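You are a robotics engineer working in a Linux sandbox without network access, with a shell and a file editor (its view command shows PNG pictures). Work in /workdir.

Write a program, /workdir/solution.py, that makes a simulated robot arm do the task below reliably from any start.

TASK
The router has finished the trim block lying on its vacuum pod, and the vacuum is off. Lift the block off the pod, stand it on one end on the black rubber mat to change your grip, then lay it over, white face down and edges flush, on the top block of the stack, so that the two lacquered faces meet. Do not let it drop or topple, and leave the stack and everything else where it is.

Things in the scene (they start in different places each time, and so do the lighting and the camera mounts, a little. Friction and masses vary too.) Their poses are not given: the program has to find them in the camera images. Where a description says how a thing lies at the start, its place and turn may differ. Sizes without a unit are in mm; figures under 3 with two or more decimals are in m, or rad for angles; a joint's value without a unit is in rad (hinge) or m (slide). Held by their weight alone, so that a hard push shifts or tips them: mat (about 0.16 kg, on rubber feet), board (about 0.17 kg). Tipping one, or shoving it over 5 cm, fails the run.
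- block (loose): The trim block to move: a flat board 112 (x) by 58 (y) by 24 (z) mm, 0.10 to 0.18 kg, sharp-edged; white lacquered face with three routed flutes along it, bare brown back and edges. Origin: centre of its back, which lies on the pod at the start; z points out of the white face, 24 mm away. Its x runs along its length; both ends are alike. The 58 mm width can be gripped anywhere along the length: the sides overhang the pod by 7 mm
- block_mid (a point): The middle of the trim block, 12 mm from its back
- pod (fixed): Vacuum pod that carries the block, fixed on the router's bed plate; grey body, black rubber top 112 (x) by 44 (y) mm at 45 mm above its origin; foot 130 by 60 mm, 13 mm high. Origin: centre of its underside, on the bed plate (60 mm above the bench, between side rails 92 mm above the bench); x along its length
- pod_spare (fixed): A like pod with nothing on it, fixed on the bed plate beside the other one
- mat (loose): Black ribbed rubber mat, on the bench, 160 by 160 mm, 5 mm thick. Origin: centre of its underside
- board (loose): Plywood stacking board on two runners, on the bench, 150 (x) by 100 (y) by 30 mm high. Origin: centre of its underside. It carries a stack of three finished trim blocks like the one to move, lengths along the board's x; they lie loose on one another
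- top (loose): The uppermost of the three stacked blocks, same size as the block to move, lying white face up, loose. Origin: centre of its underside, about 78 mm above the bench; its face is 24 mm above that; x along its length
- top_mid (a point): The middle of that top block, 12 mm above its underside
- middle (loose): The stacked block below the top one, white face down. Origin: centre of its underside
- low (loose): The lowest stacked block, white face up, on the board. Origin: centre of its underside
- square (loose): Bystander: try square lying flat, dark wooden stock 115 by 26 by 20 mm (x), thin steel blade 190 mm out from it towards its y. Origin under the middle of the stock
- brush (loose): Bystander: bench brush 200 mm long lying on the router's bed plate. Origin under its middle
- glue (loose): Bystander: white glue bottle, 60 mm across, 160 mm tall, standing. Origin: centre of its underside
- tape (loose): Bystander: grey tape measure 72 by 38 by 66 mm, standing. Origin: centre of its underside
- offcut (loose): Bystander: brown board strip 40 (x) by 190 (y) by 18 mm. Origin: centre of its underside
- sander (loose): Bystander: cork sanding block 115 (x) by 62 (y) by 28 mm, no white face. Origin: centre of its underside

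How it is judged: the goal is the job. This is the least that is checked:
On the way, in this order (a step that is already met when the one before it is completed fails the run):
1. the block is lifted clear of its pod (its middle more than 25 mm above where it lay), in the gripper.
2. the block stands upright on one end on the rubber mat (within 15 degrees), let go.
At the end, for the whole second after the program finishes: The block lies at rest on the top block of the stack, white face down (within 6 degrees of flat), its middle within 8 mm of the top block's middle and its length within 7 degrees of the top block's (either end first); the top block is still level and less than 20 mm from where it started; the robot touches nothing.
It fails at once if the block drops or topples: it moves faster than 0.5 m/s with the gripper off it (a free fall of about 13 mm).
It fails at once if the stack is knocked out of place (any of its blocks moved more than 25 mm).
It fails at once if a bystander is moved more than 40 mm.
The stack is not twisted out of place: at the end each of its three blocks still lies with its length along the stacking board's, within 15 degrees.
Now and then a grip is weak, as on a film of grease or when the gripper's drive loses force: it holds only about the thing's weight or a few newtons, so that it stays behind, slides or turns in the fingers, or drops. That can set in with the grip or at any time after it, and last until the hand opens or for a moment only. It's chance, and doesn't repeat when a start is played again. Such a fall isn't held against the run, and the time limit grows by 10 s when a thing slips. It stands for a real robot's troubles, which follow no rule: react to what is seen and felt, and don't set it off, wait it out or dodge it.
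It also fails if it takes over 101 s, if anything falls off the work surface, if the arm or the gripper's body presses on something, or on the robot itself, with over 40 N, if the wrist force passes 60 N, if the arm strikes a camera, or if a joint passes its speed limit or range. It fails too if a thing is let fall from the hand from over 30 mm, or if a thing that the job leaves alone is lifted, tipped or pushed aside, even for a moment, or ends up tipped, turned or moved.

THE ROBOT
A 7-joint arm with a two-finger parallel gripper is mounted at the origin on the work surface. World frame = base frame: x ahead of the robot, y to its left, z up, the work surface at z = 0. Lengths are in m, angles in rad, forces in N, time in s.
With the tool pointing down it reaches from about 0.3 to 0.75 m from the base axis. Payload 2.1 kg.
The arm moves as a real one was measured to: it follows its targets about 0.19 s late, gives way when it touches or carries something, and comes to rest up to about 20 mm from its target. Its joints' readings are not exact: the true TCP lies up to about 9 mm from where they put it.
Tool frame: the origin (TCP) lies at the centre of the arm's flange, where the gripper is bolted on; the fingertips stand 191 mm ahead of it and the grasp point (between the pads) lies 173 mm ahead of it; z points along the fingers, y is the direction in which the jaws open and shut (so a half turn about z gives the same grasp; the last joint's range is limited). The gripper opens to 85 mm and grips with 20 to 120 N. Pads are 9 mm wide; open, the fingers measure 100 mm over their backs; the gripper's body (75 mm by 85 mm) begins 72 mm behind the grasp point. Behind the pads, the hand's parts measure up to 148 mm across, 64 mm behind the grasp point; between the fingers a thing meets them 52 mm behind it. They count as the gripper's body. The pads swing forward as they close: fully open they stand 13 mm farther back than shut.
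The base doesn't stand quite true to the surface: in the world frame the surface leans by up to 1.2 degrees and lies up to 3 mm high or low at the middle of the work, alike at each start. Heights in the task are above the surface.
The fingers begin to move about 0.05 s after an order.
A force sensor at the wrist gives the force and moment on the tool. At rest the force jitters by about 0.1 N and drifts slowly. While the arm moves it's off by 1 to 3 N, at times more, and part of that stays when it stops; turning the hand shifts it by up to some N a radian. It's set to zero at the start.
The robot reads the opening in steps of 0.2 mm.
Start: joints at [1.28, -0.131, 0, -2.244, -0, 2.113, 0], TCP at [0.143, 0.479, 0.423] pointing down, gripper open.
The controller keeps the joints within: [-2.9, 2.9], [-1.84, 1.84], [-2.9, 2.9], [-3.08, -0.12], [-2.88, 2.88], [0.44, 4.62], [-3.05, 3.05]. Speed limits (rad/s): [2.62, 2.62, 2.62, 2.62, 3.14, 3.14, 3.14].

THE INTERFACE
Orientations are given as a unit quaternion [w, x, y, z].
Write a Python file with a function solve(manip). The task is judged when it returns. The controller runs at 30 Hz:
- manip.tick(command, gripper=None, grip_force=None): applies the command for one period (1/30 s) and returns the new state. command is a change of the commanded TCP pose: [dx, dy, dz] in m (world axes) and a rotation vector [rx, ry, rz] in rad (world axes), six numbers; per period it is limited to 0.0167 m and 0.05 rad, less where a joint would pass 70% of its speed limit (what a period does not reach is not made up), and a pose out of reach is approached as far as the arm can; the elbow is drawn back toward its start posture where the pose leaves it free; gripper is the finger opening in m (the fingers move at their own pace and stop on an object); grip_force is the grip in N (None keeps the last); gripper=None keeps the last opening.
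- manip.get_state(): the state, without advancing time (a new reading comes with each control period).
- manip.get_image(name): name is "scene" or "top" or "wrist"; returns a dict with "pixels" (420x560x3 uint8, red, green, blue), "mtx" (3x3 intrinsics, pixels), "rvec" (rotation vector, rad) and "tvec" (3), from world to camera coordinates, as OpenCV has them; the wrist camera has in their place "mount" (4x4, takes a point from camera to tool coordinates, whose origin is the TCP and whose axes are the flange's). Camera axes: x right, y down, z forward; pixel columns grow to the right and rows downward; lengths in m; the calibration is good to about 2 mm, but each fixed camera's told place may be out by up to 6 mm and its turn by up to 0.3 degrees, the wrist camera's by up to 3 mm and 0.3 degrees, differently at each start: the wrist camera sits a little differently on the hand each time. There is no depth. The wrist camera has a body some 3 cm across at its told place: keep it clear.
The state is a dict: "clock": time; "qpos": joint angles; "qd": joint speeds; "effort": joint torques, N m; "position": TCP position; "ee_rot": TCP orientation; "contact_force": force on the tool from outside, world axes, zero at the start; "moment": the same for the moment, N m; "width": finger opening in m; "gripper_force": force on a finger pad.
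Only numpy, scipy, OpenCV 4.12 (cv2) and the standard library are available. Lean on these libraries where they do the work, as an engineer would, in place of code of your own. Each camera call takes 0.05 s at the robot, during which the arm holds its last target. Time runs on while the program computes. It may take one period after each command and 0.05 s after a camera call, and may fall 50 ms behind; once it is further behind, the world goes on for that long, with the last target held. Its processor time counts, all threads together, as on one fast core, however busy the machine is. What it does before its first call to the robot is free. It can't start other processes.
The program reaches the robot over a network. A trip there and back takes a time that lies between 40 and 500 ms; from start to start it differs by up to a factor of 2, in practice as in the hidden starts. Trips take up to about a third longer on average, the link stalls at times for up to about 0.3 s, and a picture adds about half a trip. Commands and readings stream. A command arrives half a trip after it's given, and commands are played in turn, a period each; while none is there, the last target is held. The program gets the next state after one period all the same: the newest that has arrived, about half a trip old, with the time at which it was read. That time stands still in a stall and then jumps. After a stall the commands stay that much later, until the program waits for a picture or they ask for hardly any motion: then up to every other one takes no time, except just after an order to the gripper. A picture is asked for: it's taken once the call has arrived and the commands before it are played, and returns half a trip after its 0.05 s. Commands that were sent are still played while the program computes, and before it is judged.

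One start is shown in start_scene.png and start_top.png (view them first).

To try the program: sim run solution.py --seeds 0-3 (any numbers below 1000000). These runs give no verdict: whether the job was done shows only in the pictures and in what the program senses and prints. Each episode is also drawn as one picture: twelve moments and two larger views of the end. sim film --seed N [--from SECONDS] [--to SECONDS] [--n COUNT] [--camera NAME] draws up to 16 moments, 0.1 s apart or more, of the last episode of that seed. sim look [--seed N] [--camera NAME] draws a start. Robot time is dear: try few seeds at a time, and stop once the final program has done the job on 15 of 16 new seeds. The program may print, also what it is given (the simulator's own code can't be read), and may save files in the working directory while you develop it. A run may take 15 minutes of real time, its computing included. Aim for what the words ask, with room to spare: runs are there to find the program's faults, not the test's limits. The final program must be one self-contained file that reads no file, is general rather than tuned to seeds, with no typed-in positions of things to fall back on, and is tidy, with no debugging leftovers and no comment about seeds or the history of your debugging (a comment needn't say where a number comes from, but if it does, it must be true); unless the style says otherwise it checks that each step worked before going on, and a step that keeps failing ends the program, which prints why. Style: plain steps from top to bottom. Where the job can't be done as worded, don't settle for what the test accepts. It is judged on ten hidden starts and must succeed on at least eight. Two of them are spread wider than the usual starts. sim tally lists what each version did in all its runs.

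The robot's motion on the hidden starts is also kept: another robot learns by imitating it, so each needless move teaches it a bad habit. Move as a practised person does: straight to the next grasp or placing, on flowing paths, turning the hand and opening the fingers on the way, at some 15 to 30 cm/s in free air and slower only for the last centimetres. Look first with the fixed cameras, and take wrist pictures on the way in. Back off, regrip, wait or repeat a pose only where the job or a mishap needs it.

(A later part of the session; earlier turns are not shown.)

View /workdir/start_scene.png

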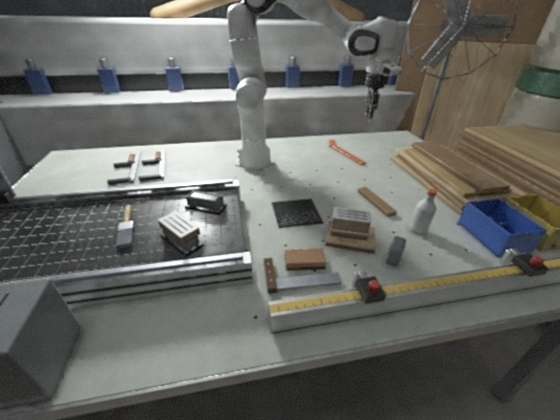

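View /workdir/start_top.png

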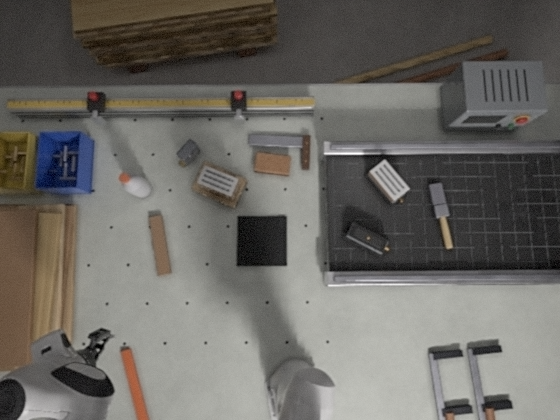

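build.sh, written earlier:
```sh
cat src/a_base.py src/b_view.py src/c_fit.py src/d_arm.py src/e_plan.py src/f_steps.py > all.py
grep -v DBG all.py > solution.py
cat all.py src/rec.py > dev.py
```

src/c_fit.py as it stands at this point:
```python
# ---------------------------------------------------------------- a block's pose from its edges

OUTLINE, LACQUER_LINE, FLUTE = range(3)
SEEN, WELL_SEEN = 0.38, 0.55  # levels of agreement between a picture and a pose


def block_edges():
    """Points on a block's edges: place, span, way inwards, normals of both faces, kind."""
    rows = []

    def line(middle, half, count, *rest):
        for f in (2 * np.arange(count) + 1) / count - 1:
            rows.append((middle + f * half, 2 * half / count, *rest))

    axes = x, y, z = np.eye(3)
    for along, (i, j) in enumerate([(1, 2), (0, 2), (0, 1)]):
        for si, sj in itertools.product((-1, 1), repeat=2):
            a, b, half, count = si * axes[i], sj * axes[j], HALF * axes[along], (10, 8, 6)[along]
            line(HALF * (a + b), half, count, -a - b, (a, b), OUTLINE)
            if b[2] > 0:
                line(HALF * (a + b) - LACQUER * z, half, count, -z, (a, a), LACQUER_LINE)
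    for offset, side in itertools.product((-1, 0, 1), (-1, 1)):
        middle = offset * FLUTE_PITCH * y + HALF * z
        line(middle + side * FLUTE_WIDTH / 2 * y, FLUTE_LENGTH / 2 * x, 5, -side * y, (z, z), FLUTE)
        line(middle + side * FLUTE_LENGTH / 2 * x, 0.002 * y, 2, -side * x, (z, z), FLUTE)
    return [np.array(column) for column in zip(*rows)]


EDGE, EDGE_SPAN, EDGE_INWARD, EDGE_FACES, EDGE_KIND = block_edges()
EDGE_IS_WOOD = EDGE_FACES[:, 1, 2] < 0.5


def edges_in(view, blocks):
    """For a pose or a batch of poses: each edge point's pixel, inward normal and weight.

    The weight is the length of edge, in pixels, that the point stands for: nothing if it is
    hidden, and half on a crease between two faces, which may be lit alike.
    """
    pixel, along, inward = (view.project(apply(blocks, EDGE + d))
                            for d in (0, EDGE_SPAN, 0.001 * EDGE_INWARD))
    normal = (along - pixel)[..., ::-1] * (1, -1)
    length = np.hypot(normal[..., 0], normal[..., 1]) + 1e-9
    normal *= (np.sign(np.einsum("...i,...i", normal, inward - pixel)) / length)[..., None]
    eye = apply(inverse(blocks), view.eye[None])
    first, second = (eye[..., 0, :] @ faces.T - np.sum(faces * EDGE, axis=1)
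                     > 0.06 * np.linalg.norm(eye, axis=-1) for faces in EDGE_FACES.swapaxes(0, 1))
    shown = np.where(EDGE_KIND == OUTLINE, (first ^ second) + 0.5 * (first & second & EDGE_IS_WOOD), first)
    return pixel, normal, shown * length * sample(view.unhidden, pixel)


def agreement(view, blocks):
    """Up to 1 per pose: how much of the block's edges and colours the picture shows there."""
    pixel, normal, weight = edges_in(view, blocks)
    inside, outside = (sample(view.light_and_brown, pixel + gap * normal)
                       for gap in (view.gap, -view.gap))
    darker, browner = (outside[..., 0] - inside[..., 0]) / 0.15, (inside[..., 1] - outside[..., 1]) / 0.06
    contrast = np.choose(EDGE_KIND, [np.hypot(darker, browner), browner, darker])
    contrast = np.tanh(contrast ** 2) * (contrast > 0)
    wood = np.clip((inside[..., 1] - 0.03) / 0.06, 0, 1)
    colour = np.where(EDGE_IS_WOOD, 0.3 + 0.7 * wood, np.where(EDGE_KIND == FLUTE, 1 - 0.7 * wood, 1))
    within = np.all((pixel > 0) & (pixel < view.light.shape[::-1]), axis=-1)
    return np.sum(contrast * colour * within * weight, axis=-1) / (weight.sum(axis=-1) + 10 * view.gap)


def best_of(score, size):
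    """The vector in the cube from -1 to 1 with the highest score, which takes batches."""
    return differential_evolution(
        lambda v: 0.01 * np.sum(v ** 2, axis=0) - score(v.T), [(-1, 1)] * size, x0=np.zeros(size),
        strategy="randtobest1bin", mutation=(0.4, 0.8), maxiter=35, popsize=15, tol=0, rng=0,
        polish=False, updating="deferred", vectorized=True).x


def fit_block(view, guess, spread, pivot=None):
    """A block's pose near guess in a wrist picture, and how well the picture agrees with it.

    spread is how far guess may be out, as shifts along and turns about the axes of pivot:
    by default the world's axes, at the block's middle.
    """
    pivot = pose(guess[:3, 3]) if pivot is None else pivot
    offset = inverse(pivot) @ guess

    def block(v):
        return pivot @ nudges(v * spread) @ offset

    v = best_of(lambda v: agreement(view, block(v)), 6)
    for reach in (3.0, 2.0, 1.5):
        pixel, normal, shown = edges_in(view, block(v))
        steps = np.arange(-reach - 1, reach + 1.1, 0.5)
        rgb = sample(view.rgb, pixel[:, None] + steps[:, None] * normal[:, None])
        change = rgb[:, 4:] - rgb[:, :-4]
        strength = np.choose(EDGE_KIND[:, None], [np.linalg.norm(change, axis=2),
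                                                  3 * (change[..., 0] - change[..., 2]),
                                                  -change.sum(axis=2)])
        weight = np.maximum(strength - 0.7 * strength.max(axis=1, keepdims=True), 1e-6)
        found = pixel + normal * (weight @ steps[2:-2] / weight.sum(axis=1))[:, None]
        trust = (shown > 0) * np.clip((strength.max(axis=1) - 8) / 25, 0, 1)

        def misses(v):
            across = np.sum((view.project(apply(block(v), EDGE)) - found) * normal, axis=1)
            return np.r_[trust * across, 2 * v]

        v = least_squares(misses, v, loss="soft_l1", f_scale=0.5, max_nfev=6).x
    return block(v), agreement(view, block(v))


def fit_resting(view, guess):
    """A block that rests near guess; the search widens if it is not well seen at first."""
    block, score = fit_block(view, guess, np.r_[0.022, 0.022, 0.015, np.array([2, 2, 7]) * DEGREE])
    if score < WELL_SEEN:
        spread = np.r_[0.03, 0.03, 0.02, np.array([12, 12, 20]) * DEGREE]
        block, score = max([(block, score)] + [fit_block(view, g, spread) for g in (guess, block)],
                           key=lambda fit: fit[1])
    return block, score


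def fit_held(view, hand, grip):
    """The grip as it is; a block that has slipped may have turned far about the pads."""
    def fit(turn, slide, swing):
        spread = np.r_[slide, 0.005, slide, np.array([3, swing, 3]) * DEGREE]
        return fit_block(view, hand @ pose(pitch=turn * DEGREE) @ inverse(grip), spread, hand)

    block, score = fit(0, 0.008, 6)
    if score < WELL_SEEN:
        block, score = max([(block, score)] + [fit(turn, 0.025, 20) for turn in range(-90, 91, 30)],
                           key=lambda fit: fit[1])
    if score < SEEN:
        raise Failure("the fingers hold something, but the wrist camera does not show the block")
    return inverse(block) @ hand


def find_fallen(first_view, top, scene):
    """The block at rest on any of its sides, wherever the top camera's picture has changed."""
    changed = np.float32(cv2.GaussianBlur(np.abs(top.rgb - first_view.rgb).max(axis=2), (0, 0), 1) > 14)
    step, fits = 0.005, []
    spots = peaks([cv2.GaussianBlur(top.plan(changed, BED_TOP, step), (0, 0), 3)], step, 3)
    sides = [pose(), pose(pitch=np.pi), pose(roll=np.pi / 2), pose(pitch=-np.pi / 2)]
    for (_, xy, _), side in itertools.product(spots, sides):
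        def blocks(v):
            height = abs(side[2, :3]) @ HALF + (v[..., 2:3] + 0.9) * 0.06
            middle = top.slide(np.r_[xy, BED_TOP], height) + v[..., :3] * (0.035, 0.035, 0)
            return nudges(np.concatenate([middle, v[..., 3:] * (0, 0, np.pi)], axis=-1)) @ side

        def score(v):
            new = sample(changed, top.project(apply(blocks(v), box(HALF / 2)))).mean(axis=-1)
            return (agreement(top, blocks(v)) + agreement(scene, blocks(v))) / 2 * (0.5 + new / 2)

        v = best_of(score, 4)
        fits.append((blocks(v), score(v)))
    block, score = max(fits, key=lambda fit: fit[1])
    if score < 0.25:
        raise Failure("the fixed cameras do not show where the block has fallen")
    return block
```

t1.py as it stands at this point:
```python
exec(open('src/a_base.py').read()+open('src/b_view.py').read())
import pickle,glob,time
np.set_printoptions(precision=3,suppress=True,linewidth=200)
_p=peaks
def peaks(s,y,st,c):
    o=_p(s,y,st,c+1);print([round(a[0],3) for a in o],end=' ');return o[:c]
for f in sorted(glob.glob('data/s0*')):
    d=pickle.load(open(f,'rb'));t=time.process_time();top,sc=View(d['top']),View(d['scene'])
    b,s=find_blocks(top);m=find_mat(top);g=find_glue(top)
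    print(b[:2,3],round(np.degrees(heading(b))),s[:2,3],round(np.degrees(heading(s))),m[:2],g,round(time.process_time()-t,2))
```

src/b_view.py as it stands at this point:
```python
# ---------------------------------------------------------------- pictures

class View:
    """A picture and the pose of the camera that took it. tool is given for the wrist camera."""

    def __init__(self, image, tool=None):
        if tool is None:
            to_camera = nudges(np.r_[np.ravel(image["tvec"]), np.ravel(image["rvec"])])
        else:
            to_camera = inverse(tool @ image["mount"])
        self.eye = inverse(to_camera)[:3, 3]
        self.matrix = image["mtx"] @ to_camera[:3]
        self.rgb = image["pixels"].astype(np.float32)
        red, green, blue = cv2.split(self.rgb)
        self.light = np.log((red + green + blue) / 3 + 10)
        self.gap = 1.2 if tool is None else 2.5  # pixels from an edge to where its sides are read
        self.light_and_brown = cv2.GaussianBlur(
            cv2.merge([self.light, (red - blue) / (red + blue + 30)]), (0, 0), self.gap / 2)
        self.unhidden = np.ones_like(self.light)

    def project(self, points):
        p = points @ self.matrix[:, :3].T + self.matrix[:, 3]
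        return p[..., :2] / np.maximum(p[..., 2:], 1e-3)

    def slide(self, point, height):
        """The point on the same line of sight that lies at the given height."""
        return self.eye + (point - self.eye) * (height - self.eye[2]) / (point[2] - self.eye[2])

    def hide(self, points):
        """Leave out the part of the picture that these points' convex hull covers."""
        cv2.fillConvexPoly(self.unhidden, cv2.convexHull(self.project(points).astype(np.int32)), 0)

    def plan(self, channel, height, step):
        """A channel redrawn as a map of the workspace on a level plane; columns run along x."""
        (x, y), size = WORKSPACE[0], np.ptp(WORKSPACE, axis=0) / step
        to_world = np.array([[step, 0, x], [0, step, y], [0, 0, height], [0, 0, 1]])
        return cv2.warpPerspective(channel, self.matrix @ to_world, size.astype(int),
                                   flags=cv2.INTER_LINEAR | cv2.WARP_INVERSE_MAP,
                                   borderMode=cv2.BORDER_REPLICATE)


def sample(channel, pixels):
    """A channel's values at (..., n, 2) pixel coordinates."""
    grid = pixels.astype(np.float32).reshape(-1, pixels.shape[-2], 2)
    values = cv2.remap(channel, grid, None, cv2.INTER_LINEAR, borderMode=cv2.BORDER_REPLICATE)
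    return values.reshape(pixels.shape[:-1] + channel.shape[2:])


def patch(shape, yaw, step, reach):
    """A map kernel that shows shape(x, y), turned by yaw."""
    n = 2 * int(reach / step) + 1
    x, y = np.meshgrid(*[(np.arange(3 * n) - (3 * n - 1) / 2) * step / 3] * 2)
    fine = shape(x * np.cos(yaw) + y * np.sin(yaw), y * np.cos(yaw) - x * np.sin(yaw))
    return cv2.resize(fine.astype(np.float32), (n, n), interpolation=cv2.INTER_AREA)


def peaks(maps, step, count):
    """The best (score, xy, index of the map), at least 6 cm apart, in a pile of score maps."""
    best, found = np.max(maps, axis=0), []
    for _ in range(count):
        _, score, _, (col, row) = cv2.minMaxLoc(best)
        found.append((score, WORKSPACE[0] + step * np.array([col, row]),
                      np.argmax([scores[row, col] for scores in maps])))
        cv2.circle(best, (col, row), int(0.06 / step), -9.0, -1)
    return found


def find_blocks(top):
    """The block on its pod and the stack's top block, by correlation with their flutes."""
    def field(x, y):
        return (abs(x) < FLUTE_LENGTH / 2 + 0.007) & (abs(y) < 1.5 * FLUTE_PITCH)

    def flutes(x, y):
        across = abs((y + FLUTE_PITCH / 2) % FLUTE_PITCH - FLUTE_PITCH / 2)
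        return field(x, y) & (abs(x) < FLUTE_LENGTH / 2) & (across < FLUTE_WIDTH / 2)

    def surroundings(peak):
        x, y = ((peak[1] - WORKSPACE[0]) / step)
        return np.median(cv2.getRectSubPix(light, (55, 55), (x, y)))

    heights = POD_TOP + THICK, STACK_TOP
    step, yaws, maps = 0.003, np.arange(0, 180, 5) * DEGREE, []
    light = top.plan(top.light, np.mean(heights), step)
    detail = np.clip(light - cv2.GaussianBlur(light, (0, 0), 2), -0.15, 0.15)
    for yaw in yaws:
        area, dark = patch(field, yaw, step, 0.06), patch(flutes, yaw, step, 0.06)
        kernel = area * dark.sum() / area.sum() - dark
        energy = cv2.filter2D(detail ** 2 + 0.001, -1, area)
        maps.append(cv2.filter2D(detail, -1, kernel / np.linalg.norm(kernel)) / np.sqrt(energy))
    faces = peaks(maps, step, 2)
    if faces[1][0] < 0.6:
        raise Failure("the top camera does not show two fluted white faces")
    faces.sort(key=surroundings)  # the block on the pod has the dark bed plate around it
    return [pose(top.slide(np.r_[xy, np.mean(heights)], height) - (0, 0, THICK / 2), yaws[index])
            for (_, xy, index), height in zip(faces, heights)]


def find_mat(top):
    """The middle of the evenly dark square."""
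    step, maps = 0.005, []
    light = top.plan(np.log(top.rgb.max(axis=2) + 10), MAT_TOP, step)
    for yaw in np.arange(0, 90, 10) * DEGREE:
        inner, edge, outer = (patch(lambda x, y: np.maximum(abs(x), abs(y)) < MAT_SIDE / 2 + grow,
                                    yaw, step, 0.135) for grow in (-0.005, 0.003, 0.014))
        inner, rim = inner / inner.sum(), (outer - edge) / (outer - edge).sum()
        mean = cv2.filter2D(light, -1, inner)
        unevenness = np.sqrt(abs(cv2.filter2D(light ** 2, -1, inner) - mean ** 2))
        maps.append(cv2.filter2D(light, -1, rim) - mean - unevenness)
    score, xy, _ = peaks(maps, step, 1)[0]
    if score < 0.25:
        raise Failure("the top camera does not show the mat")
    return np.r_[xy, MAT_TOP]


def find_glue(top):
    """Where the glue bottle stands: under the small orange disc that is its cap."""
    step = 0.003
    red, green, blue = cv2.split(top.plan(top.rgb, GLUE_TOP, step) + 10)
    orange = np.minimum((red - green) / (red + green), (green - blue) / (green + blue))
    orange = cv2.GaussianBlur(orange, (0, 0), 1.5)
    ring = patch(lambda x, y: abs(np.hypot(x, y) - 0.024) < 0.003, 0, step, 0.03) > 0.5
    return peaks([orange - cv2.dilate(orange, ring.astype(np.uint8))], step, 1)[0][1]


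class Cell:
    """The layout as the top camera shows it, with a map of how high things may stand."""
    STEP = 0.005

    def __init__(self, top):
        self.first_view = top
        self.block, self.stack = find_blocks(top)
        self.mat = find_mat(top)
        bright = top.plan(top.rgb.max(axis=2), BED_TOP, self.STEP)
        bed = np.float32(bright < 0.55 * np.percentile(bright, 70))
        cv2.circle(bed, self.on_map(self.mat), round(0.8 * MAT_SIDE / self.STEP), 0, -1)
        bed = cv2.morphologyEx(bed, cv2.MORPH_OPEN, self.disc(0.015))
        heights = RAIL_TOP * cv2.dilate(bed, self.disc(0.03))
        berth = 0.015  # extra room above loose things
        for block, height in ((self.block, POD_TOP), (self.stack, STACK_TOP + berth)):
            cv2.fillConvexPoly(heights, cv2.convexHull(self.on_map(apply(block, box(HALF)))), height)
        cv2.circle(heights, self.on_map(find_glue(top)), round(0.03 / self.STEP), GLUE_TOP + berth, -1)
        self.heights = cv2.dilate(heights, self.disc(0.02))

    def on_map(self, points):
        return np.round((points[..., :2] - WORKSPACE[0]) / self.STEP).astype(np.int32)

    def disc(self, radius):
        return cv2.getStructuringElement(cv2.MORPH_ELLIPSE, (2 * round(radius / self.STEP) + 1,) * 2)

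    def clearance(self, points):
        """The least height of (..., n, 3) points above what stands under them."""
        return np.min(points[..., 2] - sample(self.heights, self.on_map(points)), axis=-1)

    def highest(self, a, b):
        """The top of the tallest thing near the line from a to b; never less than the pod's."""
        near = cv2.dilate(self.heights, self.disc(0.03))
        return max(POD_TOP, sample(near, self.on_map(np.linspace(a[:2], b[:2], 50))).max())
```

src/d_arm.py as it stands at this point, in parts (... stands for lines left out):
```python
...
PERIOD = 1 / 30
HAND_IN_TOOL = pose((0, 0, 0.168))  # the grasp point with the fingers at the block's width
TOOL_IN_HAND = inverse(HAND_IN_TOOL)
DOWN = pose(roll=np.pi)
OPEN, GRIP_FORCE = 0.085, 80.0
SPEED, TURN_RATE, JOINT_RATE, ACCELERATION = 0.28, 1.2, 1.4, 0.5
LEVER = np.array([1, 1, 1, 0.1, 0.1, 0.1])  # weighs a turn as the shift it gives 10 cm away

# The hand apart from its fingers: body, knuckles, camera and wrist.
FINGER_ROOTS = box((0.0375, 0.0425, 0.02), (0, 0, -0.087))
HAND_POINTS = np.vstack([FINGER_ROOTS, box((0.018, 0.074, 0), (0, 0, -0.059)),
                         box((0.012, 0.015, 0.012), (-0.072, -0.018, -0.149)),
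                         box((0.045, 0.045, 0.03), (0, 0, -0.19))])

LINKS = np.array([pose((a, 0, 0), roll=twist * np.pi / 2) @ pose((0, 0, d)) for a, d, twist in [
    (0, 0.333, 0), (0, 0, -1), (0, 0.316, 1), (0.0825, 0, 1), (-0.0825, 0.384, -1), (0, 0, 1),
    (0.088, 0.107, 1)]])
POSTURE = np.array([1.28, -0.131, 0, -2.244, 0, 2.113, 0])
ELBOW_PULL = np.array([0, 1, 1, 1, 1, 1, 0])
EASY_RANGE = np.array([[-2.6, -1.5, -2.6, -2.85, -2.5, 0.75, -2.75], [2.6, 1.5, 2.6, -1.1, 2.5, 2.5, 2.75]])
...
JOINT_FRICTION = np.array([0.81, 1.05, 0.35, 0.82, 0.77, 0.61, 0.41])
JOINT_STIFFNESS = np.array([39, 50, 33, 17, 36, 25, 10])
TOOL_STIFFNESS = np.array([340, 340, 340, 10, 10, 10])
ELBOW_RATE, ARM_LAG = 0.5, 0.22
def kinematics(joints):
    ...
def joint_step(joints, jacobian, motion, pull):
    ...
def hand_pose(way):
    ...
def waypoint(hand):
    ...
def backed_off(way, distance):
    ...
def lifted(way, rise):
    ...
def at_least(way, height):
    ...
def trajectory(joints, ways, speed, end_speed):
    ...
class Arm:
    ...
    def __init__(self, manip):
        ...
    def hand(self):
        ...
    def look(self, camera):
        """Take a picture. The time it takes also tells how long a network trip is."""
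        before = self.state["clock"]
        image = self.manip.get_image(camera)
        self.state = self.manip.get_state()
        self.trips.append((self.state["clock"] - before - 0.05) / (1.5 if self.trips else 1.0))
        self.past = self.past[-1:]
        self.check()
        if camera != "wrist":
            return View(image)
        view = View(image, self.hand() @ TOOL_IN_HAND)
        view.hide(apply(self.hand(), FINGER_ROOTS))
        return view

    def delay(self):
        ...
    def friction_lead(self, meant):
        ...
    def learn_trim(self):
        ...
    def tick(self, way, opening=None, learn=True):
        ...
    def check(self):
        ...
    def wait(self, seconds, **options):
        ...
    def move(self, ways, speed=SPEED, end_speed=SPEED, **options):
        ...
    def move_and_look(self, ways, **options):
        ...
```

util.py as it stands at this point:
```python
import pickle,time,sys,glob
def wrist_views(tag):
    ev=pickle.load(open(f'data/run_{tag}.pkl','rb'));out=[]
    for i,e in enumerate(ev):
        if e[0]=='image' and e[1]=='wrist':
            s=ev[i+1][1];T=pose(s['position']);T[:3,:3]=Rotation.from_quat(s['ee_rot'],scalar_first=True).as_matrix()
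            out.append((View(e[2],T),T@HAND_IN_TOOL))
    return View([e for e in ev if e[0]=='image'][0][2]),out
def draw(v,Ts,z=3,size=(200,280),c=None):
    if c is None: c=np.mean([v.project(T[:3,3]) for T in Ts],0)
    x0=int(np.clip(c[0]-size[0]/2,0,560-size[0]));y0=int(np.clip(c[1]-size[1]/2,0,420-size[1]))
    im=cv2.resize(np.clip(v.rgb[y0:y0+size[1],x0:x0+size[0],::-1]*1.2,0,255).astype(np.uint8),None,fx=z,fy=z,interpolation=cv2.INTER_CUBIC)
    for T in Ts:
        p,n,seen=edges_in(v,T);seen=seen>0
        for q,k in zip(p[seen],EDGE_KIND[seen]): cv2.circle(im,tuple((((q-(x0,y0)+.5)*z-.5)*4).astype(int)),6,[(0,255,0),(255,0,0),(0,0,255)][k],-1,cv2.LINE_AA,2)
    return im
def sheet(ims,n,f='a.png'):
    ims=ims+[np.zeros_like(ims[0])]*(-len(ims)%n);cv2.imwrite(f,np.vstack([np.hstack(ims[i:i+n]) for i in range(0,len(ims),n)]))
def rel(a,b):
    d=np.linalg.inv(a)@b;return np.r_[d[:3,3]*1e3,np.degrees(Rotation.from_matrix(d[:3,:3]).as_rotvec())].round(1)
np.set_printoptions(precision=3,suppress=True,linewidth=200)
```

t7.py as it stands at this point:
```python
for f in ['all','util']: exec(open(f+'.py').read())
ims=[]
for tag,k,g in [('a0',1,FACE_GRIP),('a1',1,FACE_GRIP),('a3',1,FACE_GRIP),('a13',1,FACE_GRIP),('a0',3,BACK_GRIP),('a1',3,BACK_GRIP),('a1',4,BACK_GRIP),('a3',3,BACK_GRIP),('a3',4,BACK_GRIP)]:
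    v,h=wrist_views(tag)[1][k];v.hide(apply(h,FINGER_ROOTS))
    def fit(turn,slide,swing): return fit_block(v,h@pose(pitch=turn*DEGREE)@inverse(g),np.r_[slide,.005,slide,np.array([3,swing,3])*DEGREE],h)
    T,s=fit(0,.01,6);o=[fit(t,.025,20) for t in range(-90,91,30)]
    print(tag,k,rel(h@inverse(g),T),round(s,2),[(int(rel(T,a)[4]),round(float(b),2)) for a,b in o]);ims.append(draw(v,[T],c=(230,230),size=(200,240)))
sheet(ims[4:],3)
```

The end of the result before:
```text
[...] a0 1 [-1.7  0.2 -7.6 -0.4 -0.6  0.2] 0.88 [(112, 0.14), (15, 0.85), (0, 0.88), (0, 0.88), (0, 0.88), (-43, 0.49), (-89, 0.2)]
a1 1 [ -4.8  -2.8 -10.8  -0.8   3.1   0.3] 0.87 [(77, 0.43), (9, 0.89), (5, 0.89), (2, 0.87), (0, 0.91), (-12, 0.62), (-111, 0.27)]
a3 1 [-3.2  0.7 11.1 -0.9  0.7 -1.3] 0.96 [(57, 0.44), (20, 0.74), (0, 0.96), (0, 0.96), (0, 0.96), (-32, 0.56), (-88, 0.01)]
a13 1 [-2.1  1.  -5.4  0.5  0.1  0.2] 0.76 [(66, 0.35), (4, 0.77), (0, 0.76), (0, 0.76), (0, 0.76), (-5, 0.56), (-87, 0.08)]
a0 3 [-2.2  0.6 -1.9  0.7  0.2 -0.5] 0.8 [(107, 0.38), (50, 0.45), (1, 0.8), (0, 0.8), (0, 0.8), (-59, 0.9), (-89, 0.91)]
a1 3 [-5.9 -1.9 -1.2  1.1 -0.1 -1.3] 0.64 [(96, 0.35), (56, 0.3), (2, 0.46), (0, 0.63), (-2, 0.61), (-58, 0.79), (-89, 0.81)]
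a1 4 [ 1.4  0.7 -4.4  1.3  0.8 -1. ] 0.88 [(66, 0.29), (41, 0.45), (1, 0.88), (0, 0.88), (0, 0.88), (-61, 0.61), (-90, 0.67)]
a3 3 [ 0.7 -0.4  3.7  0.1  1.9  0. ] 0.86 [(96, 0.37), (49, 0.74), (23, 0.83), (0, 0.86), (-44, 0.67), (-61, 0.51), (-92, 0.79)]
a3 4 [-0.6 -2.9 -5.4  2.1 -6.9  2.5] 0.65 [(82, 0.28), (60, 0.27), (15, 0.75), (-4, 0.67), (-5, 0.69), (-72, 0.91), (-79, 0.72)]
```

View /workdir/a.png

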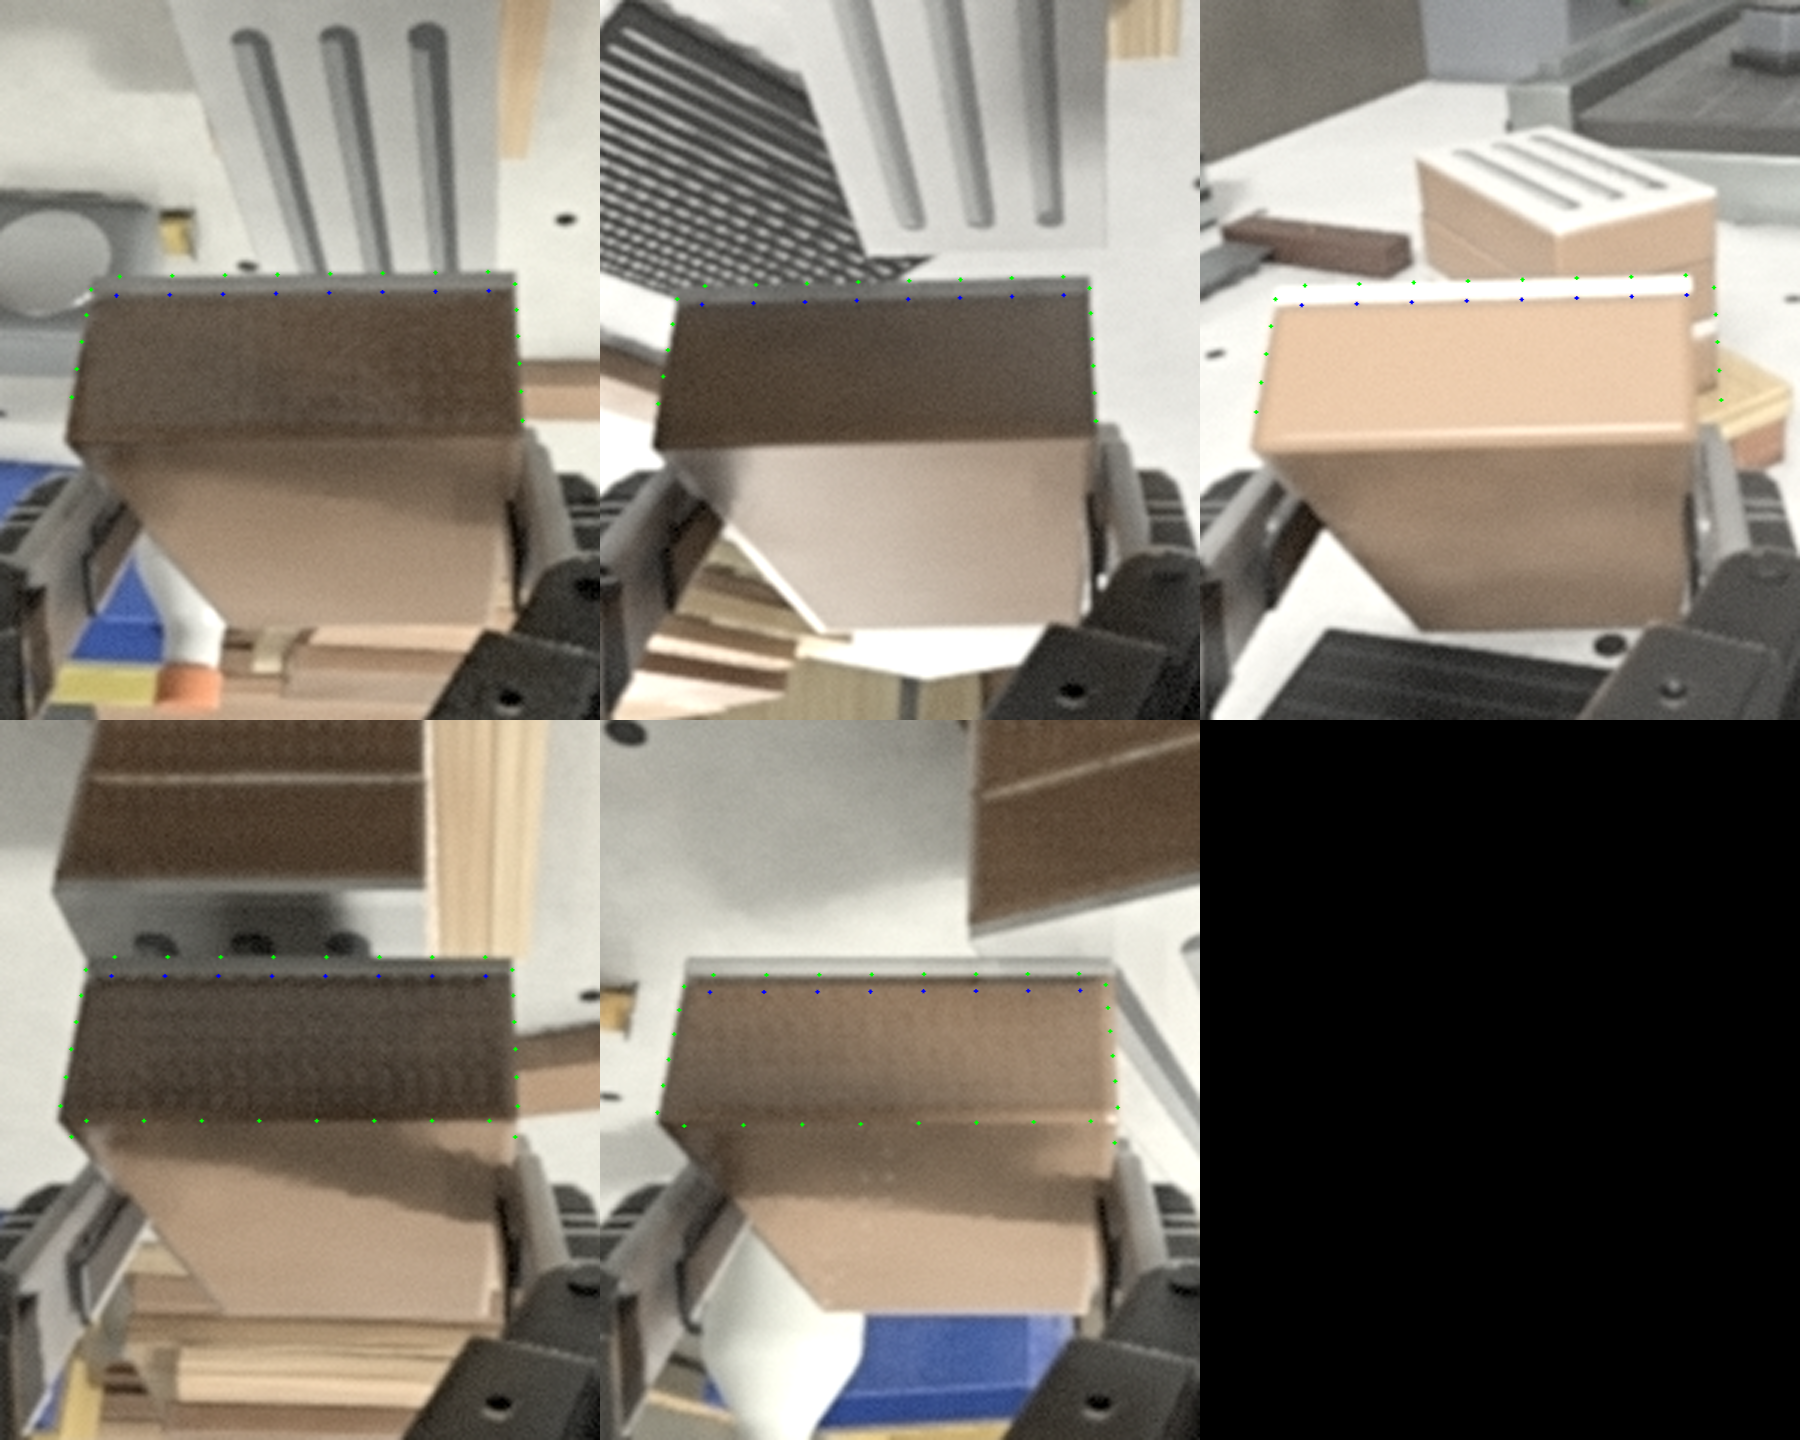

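```bash
cd /workdir; python3 - <<'E'
s=open('src/c_fit.py').read()
s=s.replace('return pixel, normal, shown * length * sample(view.unhidden, pixel)','return pixel, normal, shown * length')
s=s.replace('''nothing if it is
    hidden, and half''','''nothing if it faces
    away, and half''')
s=s.replace('''    within = np.all((pixel > 0) & (pixel < view.light.shape[::-1]), axis=-1)
    return np.sum(contrast * colour * within * weight, axis=-1) / (weight.sum(axis=-1) + 10 * view.gap)
''','''    support = np.where(view.shows(pixel), contrast * colour, 0.35)
    return np.sum(support * weight, axis=-1) / weight.sum(axis=-1)
''').replace('trust = (shown > 0) *','trust = (shown > 0) * view.shows(pixel) *')
open('src/c_fit.py','w').write(s)
s=open('src/b_view.py').read()
s=s.replace('self.unhidden = np.ones_like(self.light)','self.unhidden = np.pad(np.ones_like(self.light)[1:-1, 1:-1], 1)')
s=s.replace('''    def plan(self''','''    def shows(self, pixels):
        return sample(self.unhidden, pixels) > 0.5

    def plan(self''')
open('src/b_view.py','w').write(s)
s=open('src/d_arm.py').read()
s=s.replace('''FINGER_ROOTS = box((0.0375, 0.0425, 0.02), (0, 0, -0.087))
HAND_POINTS = np.vstack([FINGER_ROOTS, box''','''HAND_POINTS = np.vstack([box((0.0375, 0.0425, 0.02), (0, 0, -0.087)), box''')
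s=s.replace('''
LINKS =''','''# The outline of one half of the hand, as far as the wrist camera sees it.
KNUCKLE = np.array([[-0.015, 0.034, -0.04], [-0.015, 0.1, -0.04], [-0.015, 0.1, -0.12],
                    [-0.015, 0, -0.12], [-0.015, 0, -0.078]])

LINKS =''')
s=s.replace('''        view.hide(apply(self.hand(), FINGER_ROOTS))
''','''        for side in (-1, 1):
            view.hide(apply(self.hand(), KNUCKLE * (1, side, 1)))
''')
open('src/d_arm.py','w').write(s)
s=open('util.py').read()
s=s.replace("out.append((View(e[2],T),T@HAND_IN_TOOL))","out.append((View(e[2],T),T@HAND_IN_TOOL));[out[-1][0].hide(apply(T@HAND_IN_TOOL,KNUCKLE*(1,k,1))) for k in(-1,1)]").replace('seen=seen>0','seen=(seen>0)&v.shows(p)')
open('util.py','w').write(s)
E
sed -i 's/;v.hide(apply(h,FINGER_ROOTS))//; s/sheet(ims\[4:\],3)/sheet(ims[3:],3)/; s/c=(230,230),size=(200,240)/c=(230,260),size=(200,240)/' t7.py; sh build.sh; python3 t7.py
```

View /workdir/a.png

```text
a0 1 [-1.2  0.3 -7.6 -0.3  0.3  0.3] 0.77 [(73, 0.38), (31, 0.64), (0, 0.79), (0, 0.78), (-1, 0.8), (-40, 0.49), (-86, 0.34)]
a1 1 [-4.1 -2.6 -9.2 -0.6  1.7  0.5] 0.76 [(67, 0.44), (37, 0.66), (0, 0.76), (0, 0.76), (-4, 0.61), (-41, 0.51), (-88, 0.28)]
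a3 1 [-2.9  0.7 11.3 -0.9  0.9 -1.4] 0.87 [(73, 0.36), (38, 0.58), (5, 0.88), (0, 0.87), (-3, 0.83), (-36, 0.52), (-87, 0.4)]
a13 1 [-1.5  1.1 -5.1  0.5  1.   0.2] 0.67 [(75, 0.35), (41, 0.57), (0, 0.67), (0, 0.67), (-3, 0.67), (-41, 0.46), (-87, 0.32)]
a0 3 [-2.1  0.8 -2.   0.5  0.3 -0.7] 0.78 [(99, 0.42), (44, 0.51), (3, 0.71), (0, 0.78), (-9, 0.66), (-57, 0.57), (-86, 0.49)]
a1 3 [-5.8 -2.6 -1.3  1.6  0.1 -0.5] 0.69 [(100, 0.37), (44, 0.5), (8, 0.53), (-3, 0.68), (-8, 0.61), (-58, 0.51), (-85, 0.49)]
a1 4 [-4.6 -1.5 -1.9  1.3 -0.1 -1.3] 0.88 [(108, 0.27), (42, 0.55), (3, 0.79), (0, 0.88), (-9, 0.63), (-51, 0.58), (-93, 0.46)]
a3 3 [ 1.   0.2  2.9 -0.2  1.2 -0.7] 0.85 [(71, 0.28), (39, 0.59), (2, 0.75), (0, 0.85), (-10, 0.71), (-59, 0.54), (-88, 0.49)]
a3 4 [ 1.3  0.2  2.9 -0.3  1.5 -0.6] 0.82 [(71, 0.32), (41, 0.4), (12, 0.78), (0, 0.82), (-9, 0.66), (-60, 0.56), (-76, 0.53)]
```

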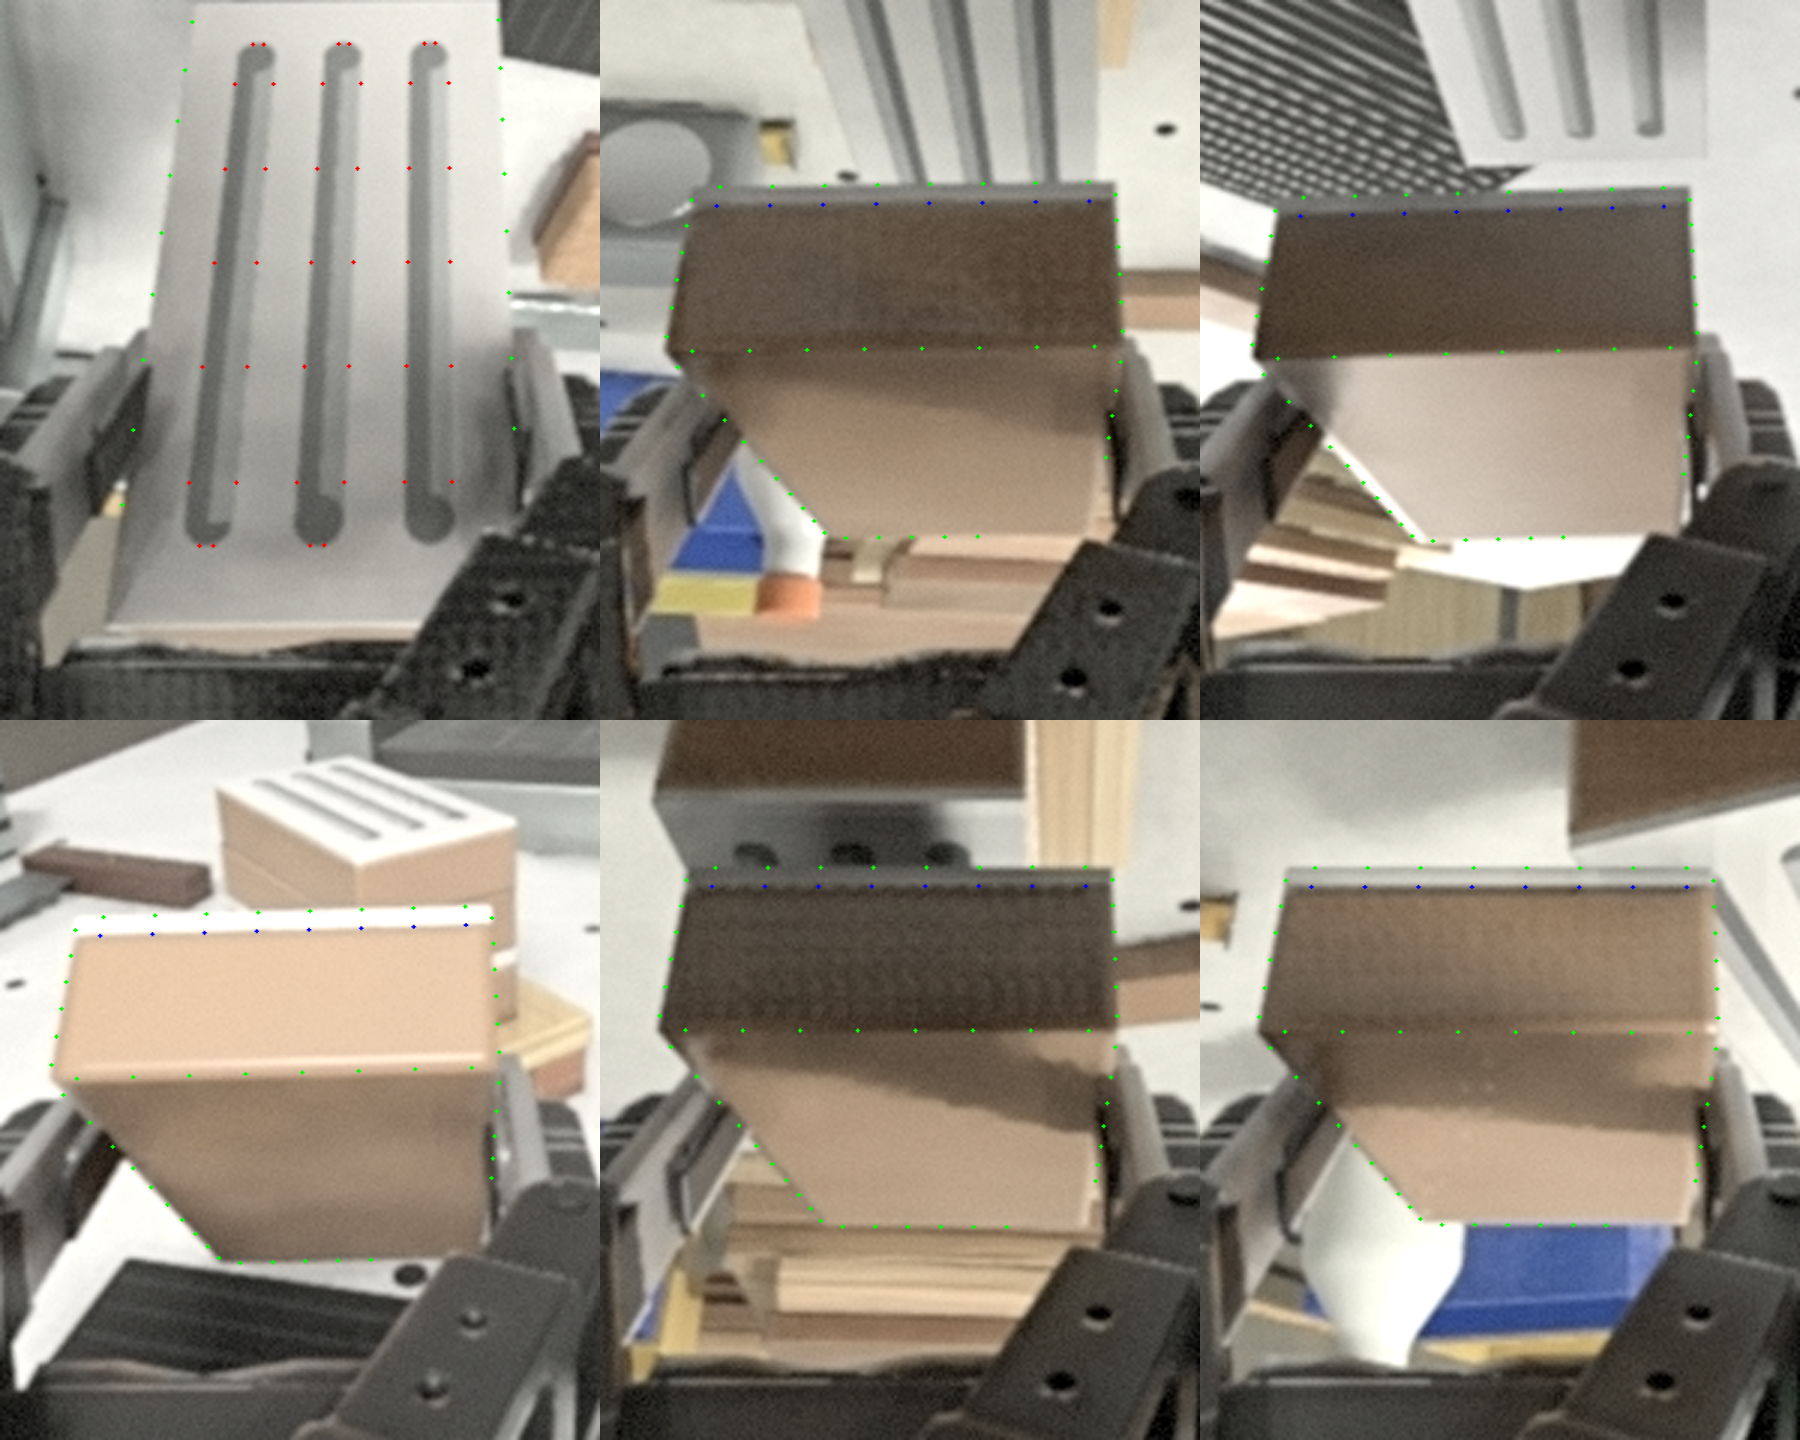

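```bash
cd /workdir; python3 - <<'E'
s=open('src/d_arm.py').read()
s=s.replace('''[[-0.015, 0.034, -0.04], [-0.015, 0.1, -0.04], [-0.015, 0.1, -0.12],
                    [-0.015, 0, -0.12], [-0.015, 0, -0.078]])''','''[[-0.015, 0.034, -0.042], [-0.015, 0.1, -0.042], [-0.015, 0.1, -0.12],
                    [-0.015, -0.01, -0.105]])''')
open('src/d_arm.py','w').write(s)
s=open('src/c_fit.py').read()
s=s.replace('0.38, 0.55','0.5, 0.65')
s=s.replace('''    block, score = fit(0, 0.008, 6)
    if score < WELL_SEEN:
        block, score = max([(block, score)] + [fit(turn, 0.025, 20) for turn in range(-90, 91, 30)],
                           key=lambda fit: fit[1])
''','''    def better(old, *others):
        new = max(others, key=lambda fit: fit[1])
        return new if new[1] > old[1] + 0.04 else old

    block, score = better(fit(0, 0.01, 6), fit(0, 0.025, 30))
    if score < WELL_SEEN:
        block, score = better((block, score), *(fit(turn, 0.025, 20) for turn in range(-90, 91, 30)))
''')
open('src/c_fit.py','w').write(s)
E
sh build.sh; python3 t7.py; sim run dev.py --seeds 1,13,12,6
```

```text
a0 1 [ 0.6  0.6 -6.9  0.2  2.4  0.1] 0.8 [(71, 0.36), (38, 0.57), (1, 0.86), (0, 0.87), (-13, 0.73), (-42, 0.5), (-89, 0.27)]
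a1 1 [-1.3 -2.1 -7.6  0.6  4.2  0.2] 0.87 [(72, 0.38), (34, 0.67), (3, 0.87), (1, 0.86), (-13, 0.7), (-44, 0.52), (-91, 0.32)]
a3 1 [-3.   0.6 11.1 -0.9  1.  -1.5] 0.89 [(105, 0.34), (40, 0.57), (2, 0.89), (0, 0.89), (-5, 0.79), (-38, 0.48), (-87, 0.4)]
a13 1 [ 0.5  1.3 -4.1  1.   2.9 -0.1] 0.77 [(70, 0.33), (34, 0.57), (2, 0.75), (0, 0.77), (-6, 0.67), (-46, 0.45), (-89, 0.29)]
a0 3 [-2.   0.9 -2.   0.6  0.3 -0.8] 0.8 [(98, 0.43), (44, 0.51), (15, 0.66), (-2, 0.8), (-15, 0.64), (-53, 0.47), (-91, 0.5)]
a1 3 [-5.6 -2.4 -1.4  1.7  0.1 -0.6] 0.71 [(104, 0.35), (44, 0.51), (10, 0.49), (0, 0.71), (-11, 0.62), (-43, 0.57), (-67, 0.53)]
a1 4 [-3.9 -1.3 -2.2  1.2  0.1 -1.3] 0.9 [(92, 0.25), (42, 0.56), (3, 0.78), (0, 0.91), (-11, 0.62), (-59, 0.51), (-88, 0.46)]
a3 3 [ 1.3  0.9  2.6 -0.6  1.1 -1.4] 0.89 [(70, 0.29), (38, 0.47), (2, 0.75), (0, 0.89), (-10, 0.74), (-55, 0.58), (-73, 0.56)]
a3 4 [ 1.4  0.3  2.8 -0.3  1.5 -0.6] 0.85 [(73, 0.3), (40, 0.4), (12, 0.78), (-14, 0.63), (-14, 0.62), (-63, 0.6), (-96, 0.51)]
seed 1: ran (29.09 s, 1.44 s of it while the program computed)
  peaks (forces smoothed over 0.04 s; joint_speed as a share of its limit): {'wrist_N': 6.37, 'joint_speed': 0.44}
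  printed:
      fit rest 5.1 0.92 [ -5.3 -19.4  10.1] [0.4 0.9 2.6]
      fit held 11.6 0.87 [-4.3 -1.7 -2.9] [ 2.7  5.2 -0.3]
      fit held 11.6 0.87 [-4.4 -1.8 -3.1] [ 2.2  5.6 -0.3]
      fit rest 17.4 0.9 [  5.3  -8.6 -11. ] [-3.1  1.  -0.2]
      fit held 22.6 0.76 [-4.5 -2.5  1.6] [ 1.2 -1.1 -0.3]
      fit held 22.6 0.77 [-4.7 -2.6  1.7] [ 1.3 -1.1 -0.3]
      fit rest 22.6 0.71 [-18.    2.3   3.5] [-0.3 -0.4  2.9]
    DBG stack 0.710983807500503 [ 0.0146 -0.0198 -0.0588 -0.0129  0.005   0.0429]
    DBG touch [ 0.001  -0.0002 -0.0015 -0.0002 -0.0012  0.0006]
      fit rest 27.4 0.89 [1.9 1.2 2. ] [-1.5  1.1 -0.7]
    DBG final 0.8887371784339096 [ 0.0017 -0.0023 -0.0035 -0.0323 -0.0015  0.0133]
    The block lies on the stack, 2.8 mm and 2.0 degrees from flush.
    TAG 53256
seed 13: ran (32.29 s, 1.4 s of it while the program computed)
  peaks (forces smoothed over 0.04 s; joint_speed as a share of its limit): {'wrist_N': 7.5, 'joint_speed': 0.49}
  printed:
      fit rest 6.3 0.87 [5.8 4.5 3.1] [ 0.4 -0.9  0.5]
      fit held 14.1 0.81 [3.  1.7 0.6] [ 1.9  4.9 -0.3]
      fit held 14.1 0.81 [2.9 1.7 0.5] [ 1.9  5.  -0.4]
      fit rest 20.0 0.97 [  2.7  -7.8 -12.6] [-1.9  2.8 -0.4]
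      fit held 25.7 0.77 [-4.8  1.4 -0.9] [ 0.4 -4.7 -0.6]
      fit held 25.7 0.77 [-4.9  1.6 -0.7] [ 0.4 -4.5 -0.8]
      fit rest 25.7 0.67 [-6.7  4.8  2.6] [ 0.7 -0.6  3.2]
    DBG stack 0.6663003369463125 [ 0.0029 -0.0129 -0.0639 -0.0717 -0.032   0.0386]
    DBG touch [-0.0006  0.0002  0.0009  0.0062  0.0059  0.0001]
      fit rest 30.8 0.9 [1.1 1.  4.3] [ 0.6  2.2 -0. ]
    DBG final 0.9049810895367655 [-0.0006 -0.0012 -0.0034 -0.0146 -0.0282  0.0011]
    The block lies on the stack, 1.4 mm and 1.8 degrees from flush.
    TAG 46578
seed 12: ran (6.24 s, 0.42 s of it while the program computed)
  peaks (forces smoothed over 0.04 s; joint_speed as a share of its limit): {'wrist_N': 30.99, 'joint_speed': 0.59}
  printed:
    Stopped: the hand has run into something.
    TAG 27841
seed 6: ran (27.49 s, 1.34 s of it while the program computed)
  peaks (forces smoothed over 0.04 s; joint_speed as a share of its limit): {'wrist_N': 6.73, 'joint_speed': 0.46}
  printed:
      fit rest 4.8 0.88 [ 4.7 -6.9  9.5] [ 0.5  0.7 -1.3]
      fit held 9.8 0.8 [1.4 1.  0.5] [ 0.6  4.6 -0.4]
      fit held 9.8 0.81 [1.6 1.  0.2] [ 0.7  5.4 -0.6]
      fit rest 15.4 0.98 [ -0.9  -8.  -14.5] [-0.7  1.6  0.2]
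      fit held 21.1 0.78 [-2.2  0.8  1.1] [ 0.4 -0.9 -0.7]
      fit held 21.1 0.78 [-2.3  0.8  1.1] [ 0.5 -0.9 -0.8]
      fit rest 21.1 0.65 [-6.1 -6.6  3.7] [ 0.7 -0.5  1.3]
      fit rest 21.1 0.65 [-6.2 -6.5  4.4] [ 1.1 -1.1  1.4]
      fit rest 21.1 0.65 [-0.1  0.2  0.8] [ 0.4 -0.7  0.1]
    DBG stack 0.6534859118047168 [ 0.0069 -0.003  -0.0591 -0.004   0.0351  0.0113]
    DBG touch [-0.001  -0.0004 -0.0012  0.0008  0.005   0.0003]
      fit rest 25.9 0.88 [ 0.8 -0.1  5.3] [0.9 1.7 0.1]
    DBG final 0.8752900458472995 [-0.0006 -0.0009 -0.0065 -0.0104 -0.0267 -0.002 ]
    The block lies on the stack, 1.1 mm and 1.6 degrees from flush.
    TAG 18586
seed 1 drawn, picture: /workdir/pics/film_28_1.png
seed 6 drawn, picture: /workdir/pics/film_28_6.png
seed 12 drawn, picture: /workdir/pics/film_28_12.png
seed 13 drawn, picture: /workdir/pics/film_28_13.png
4 run
```

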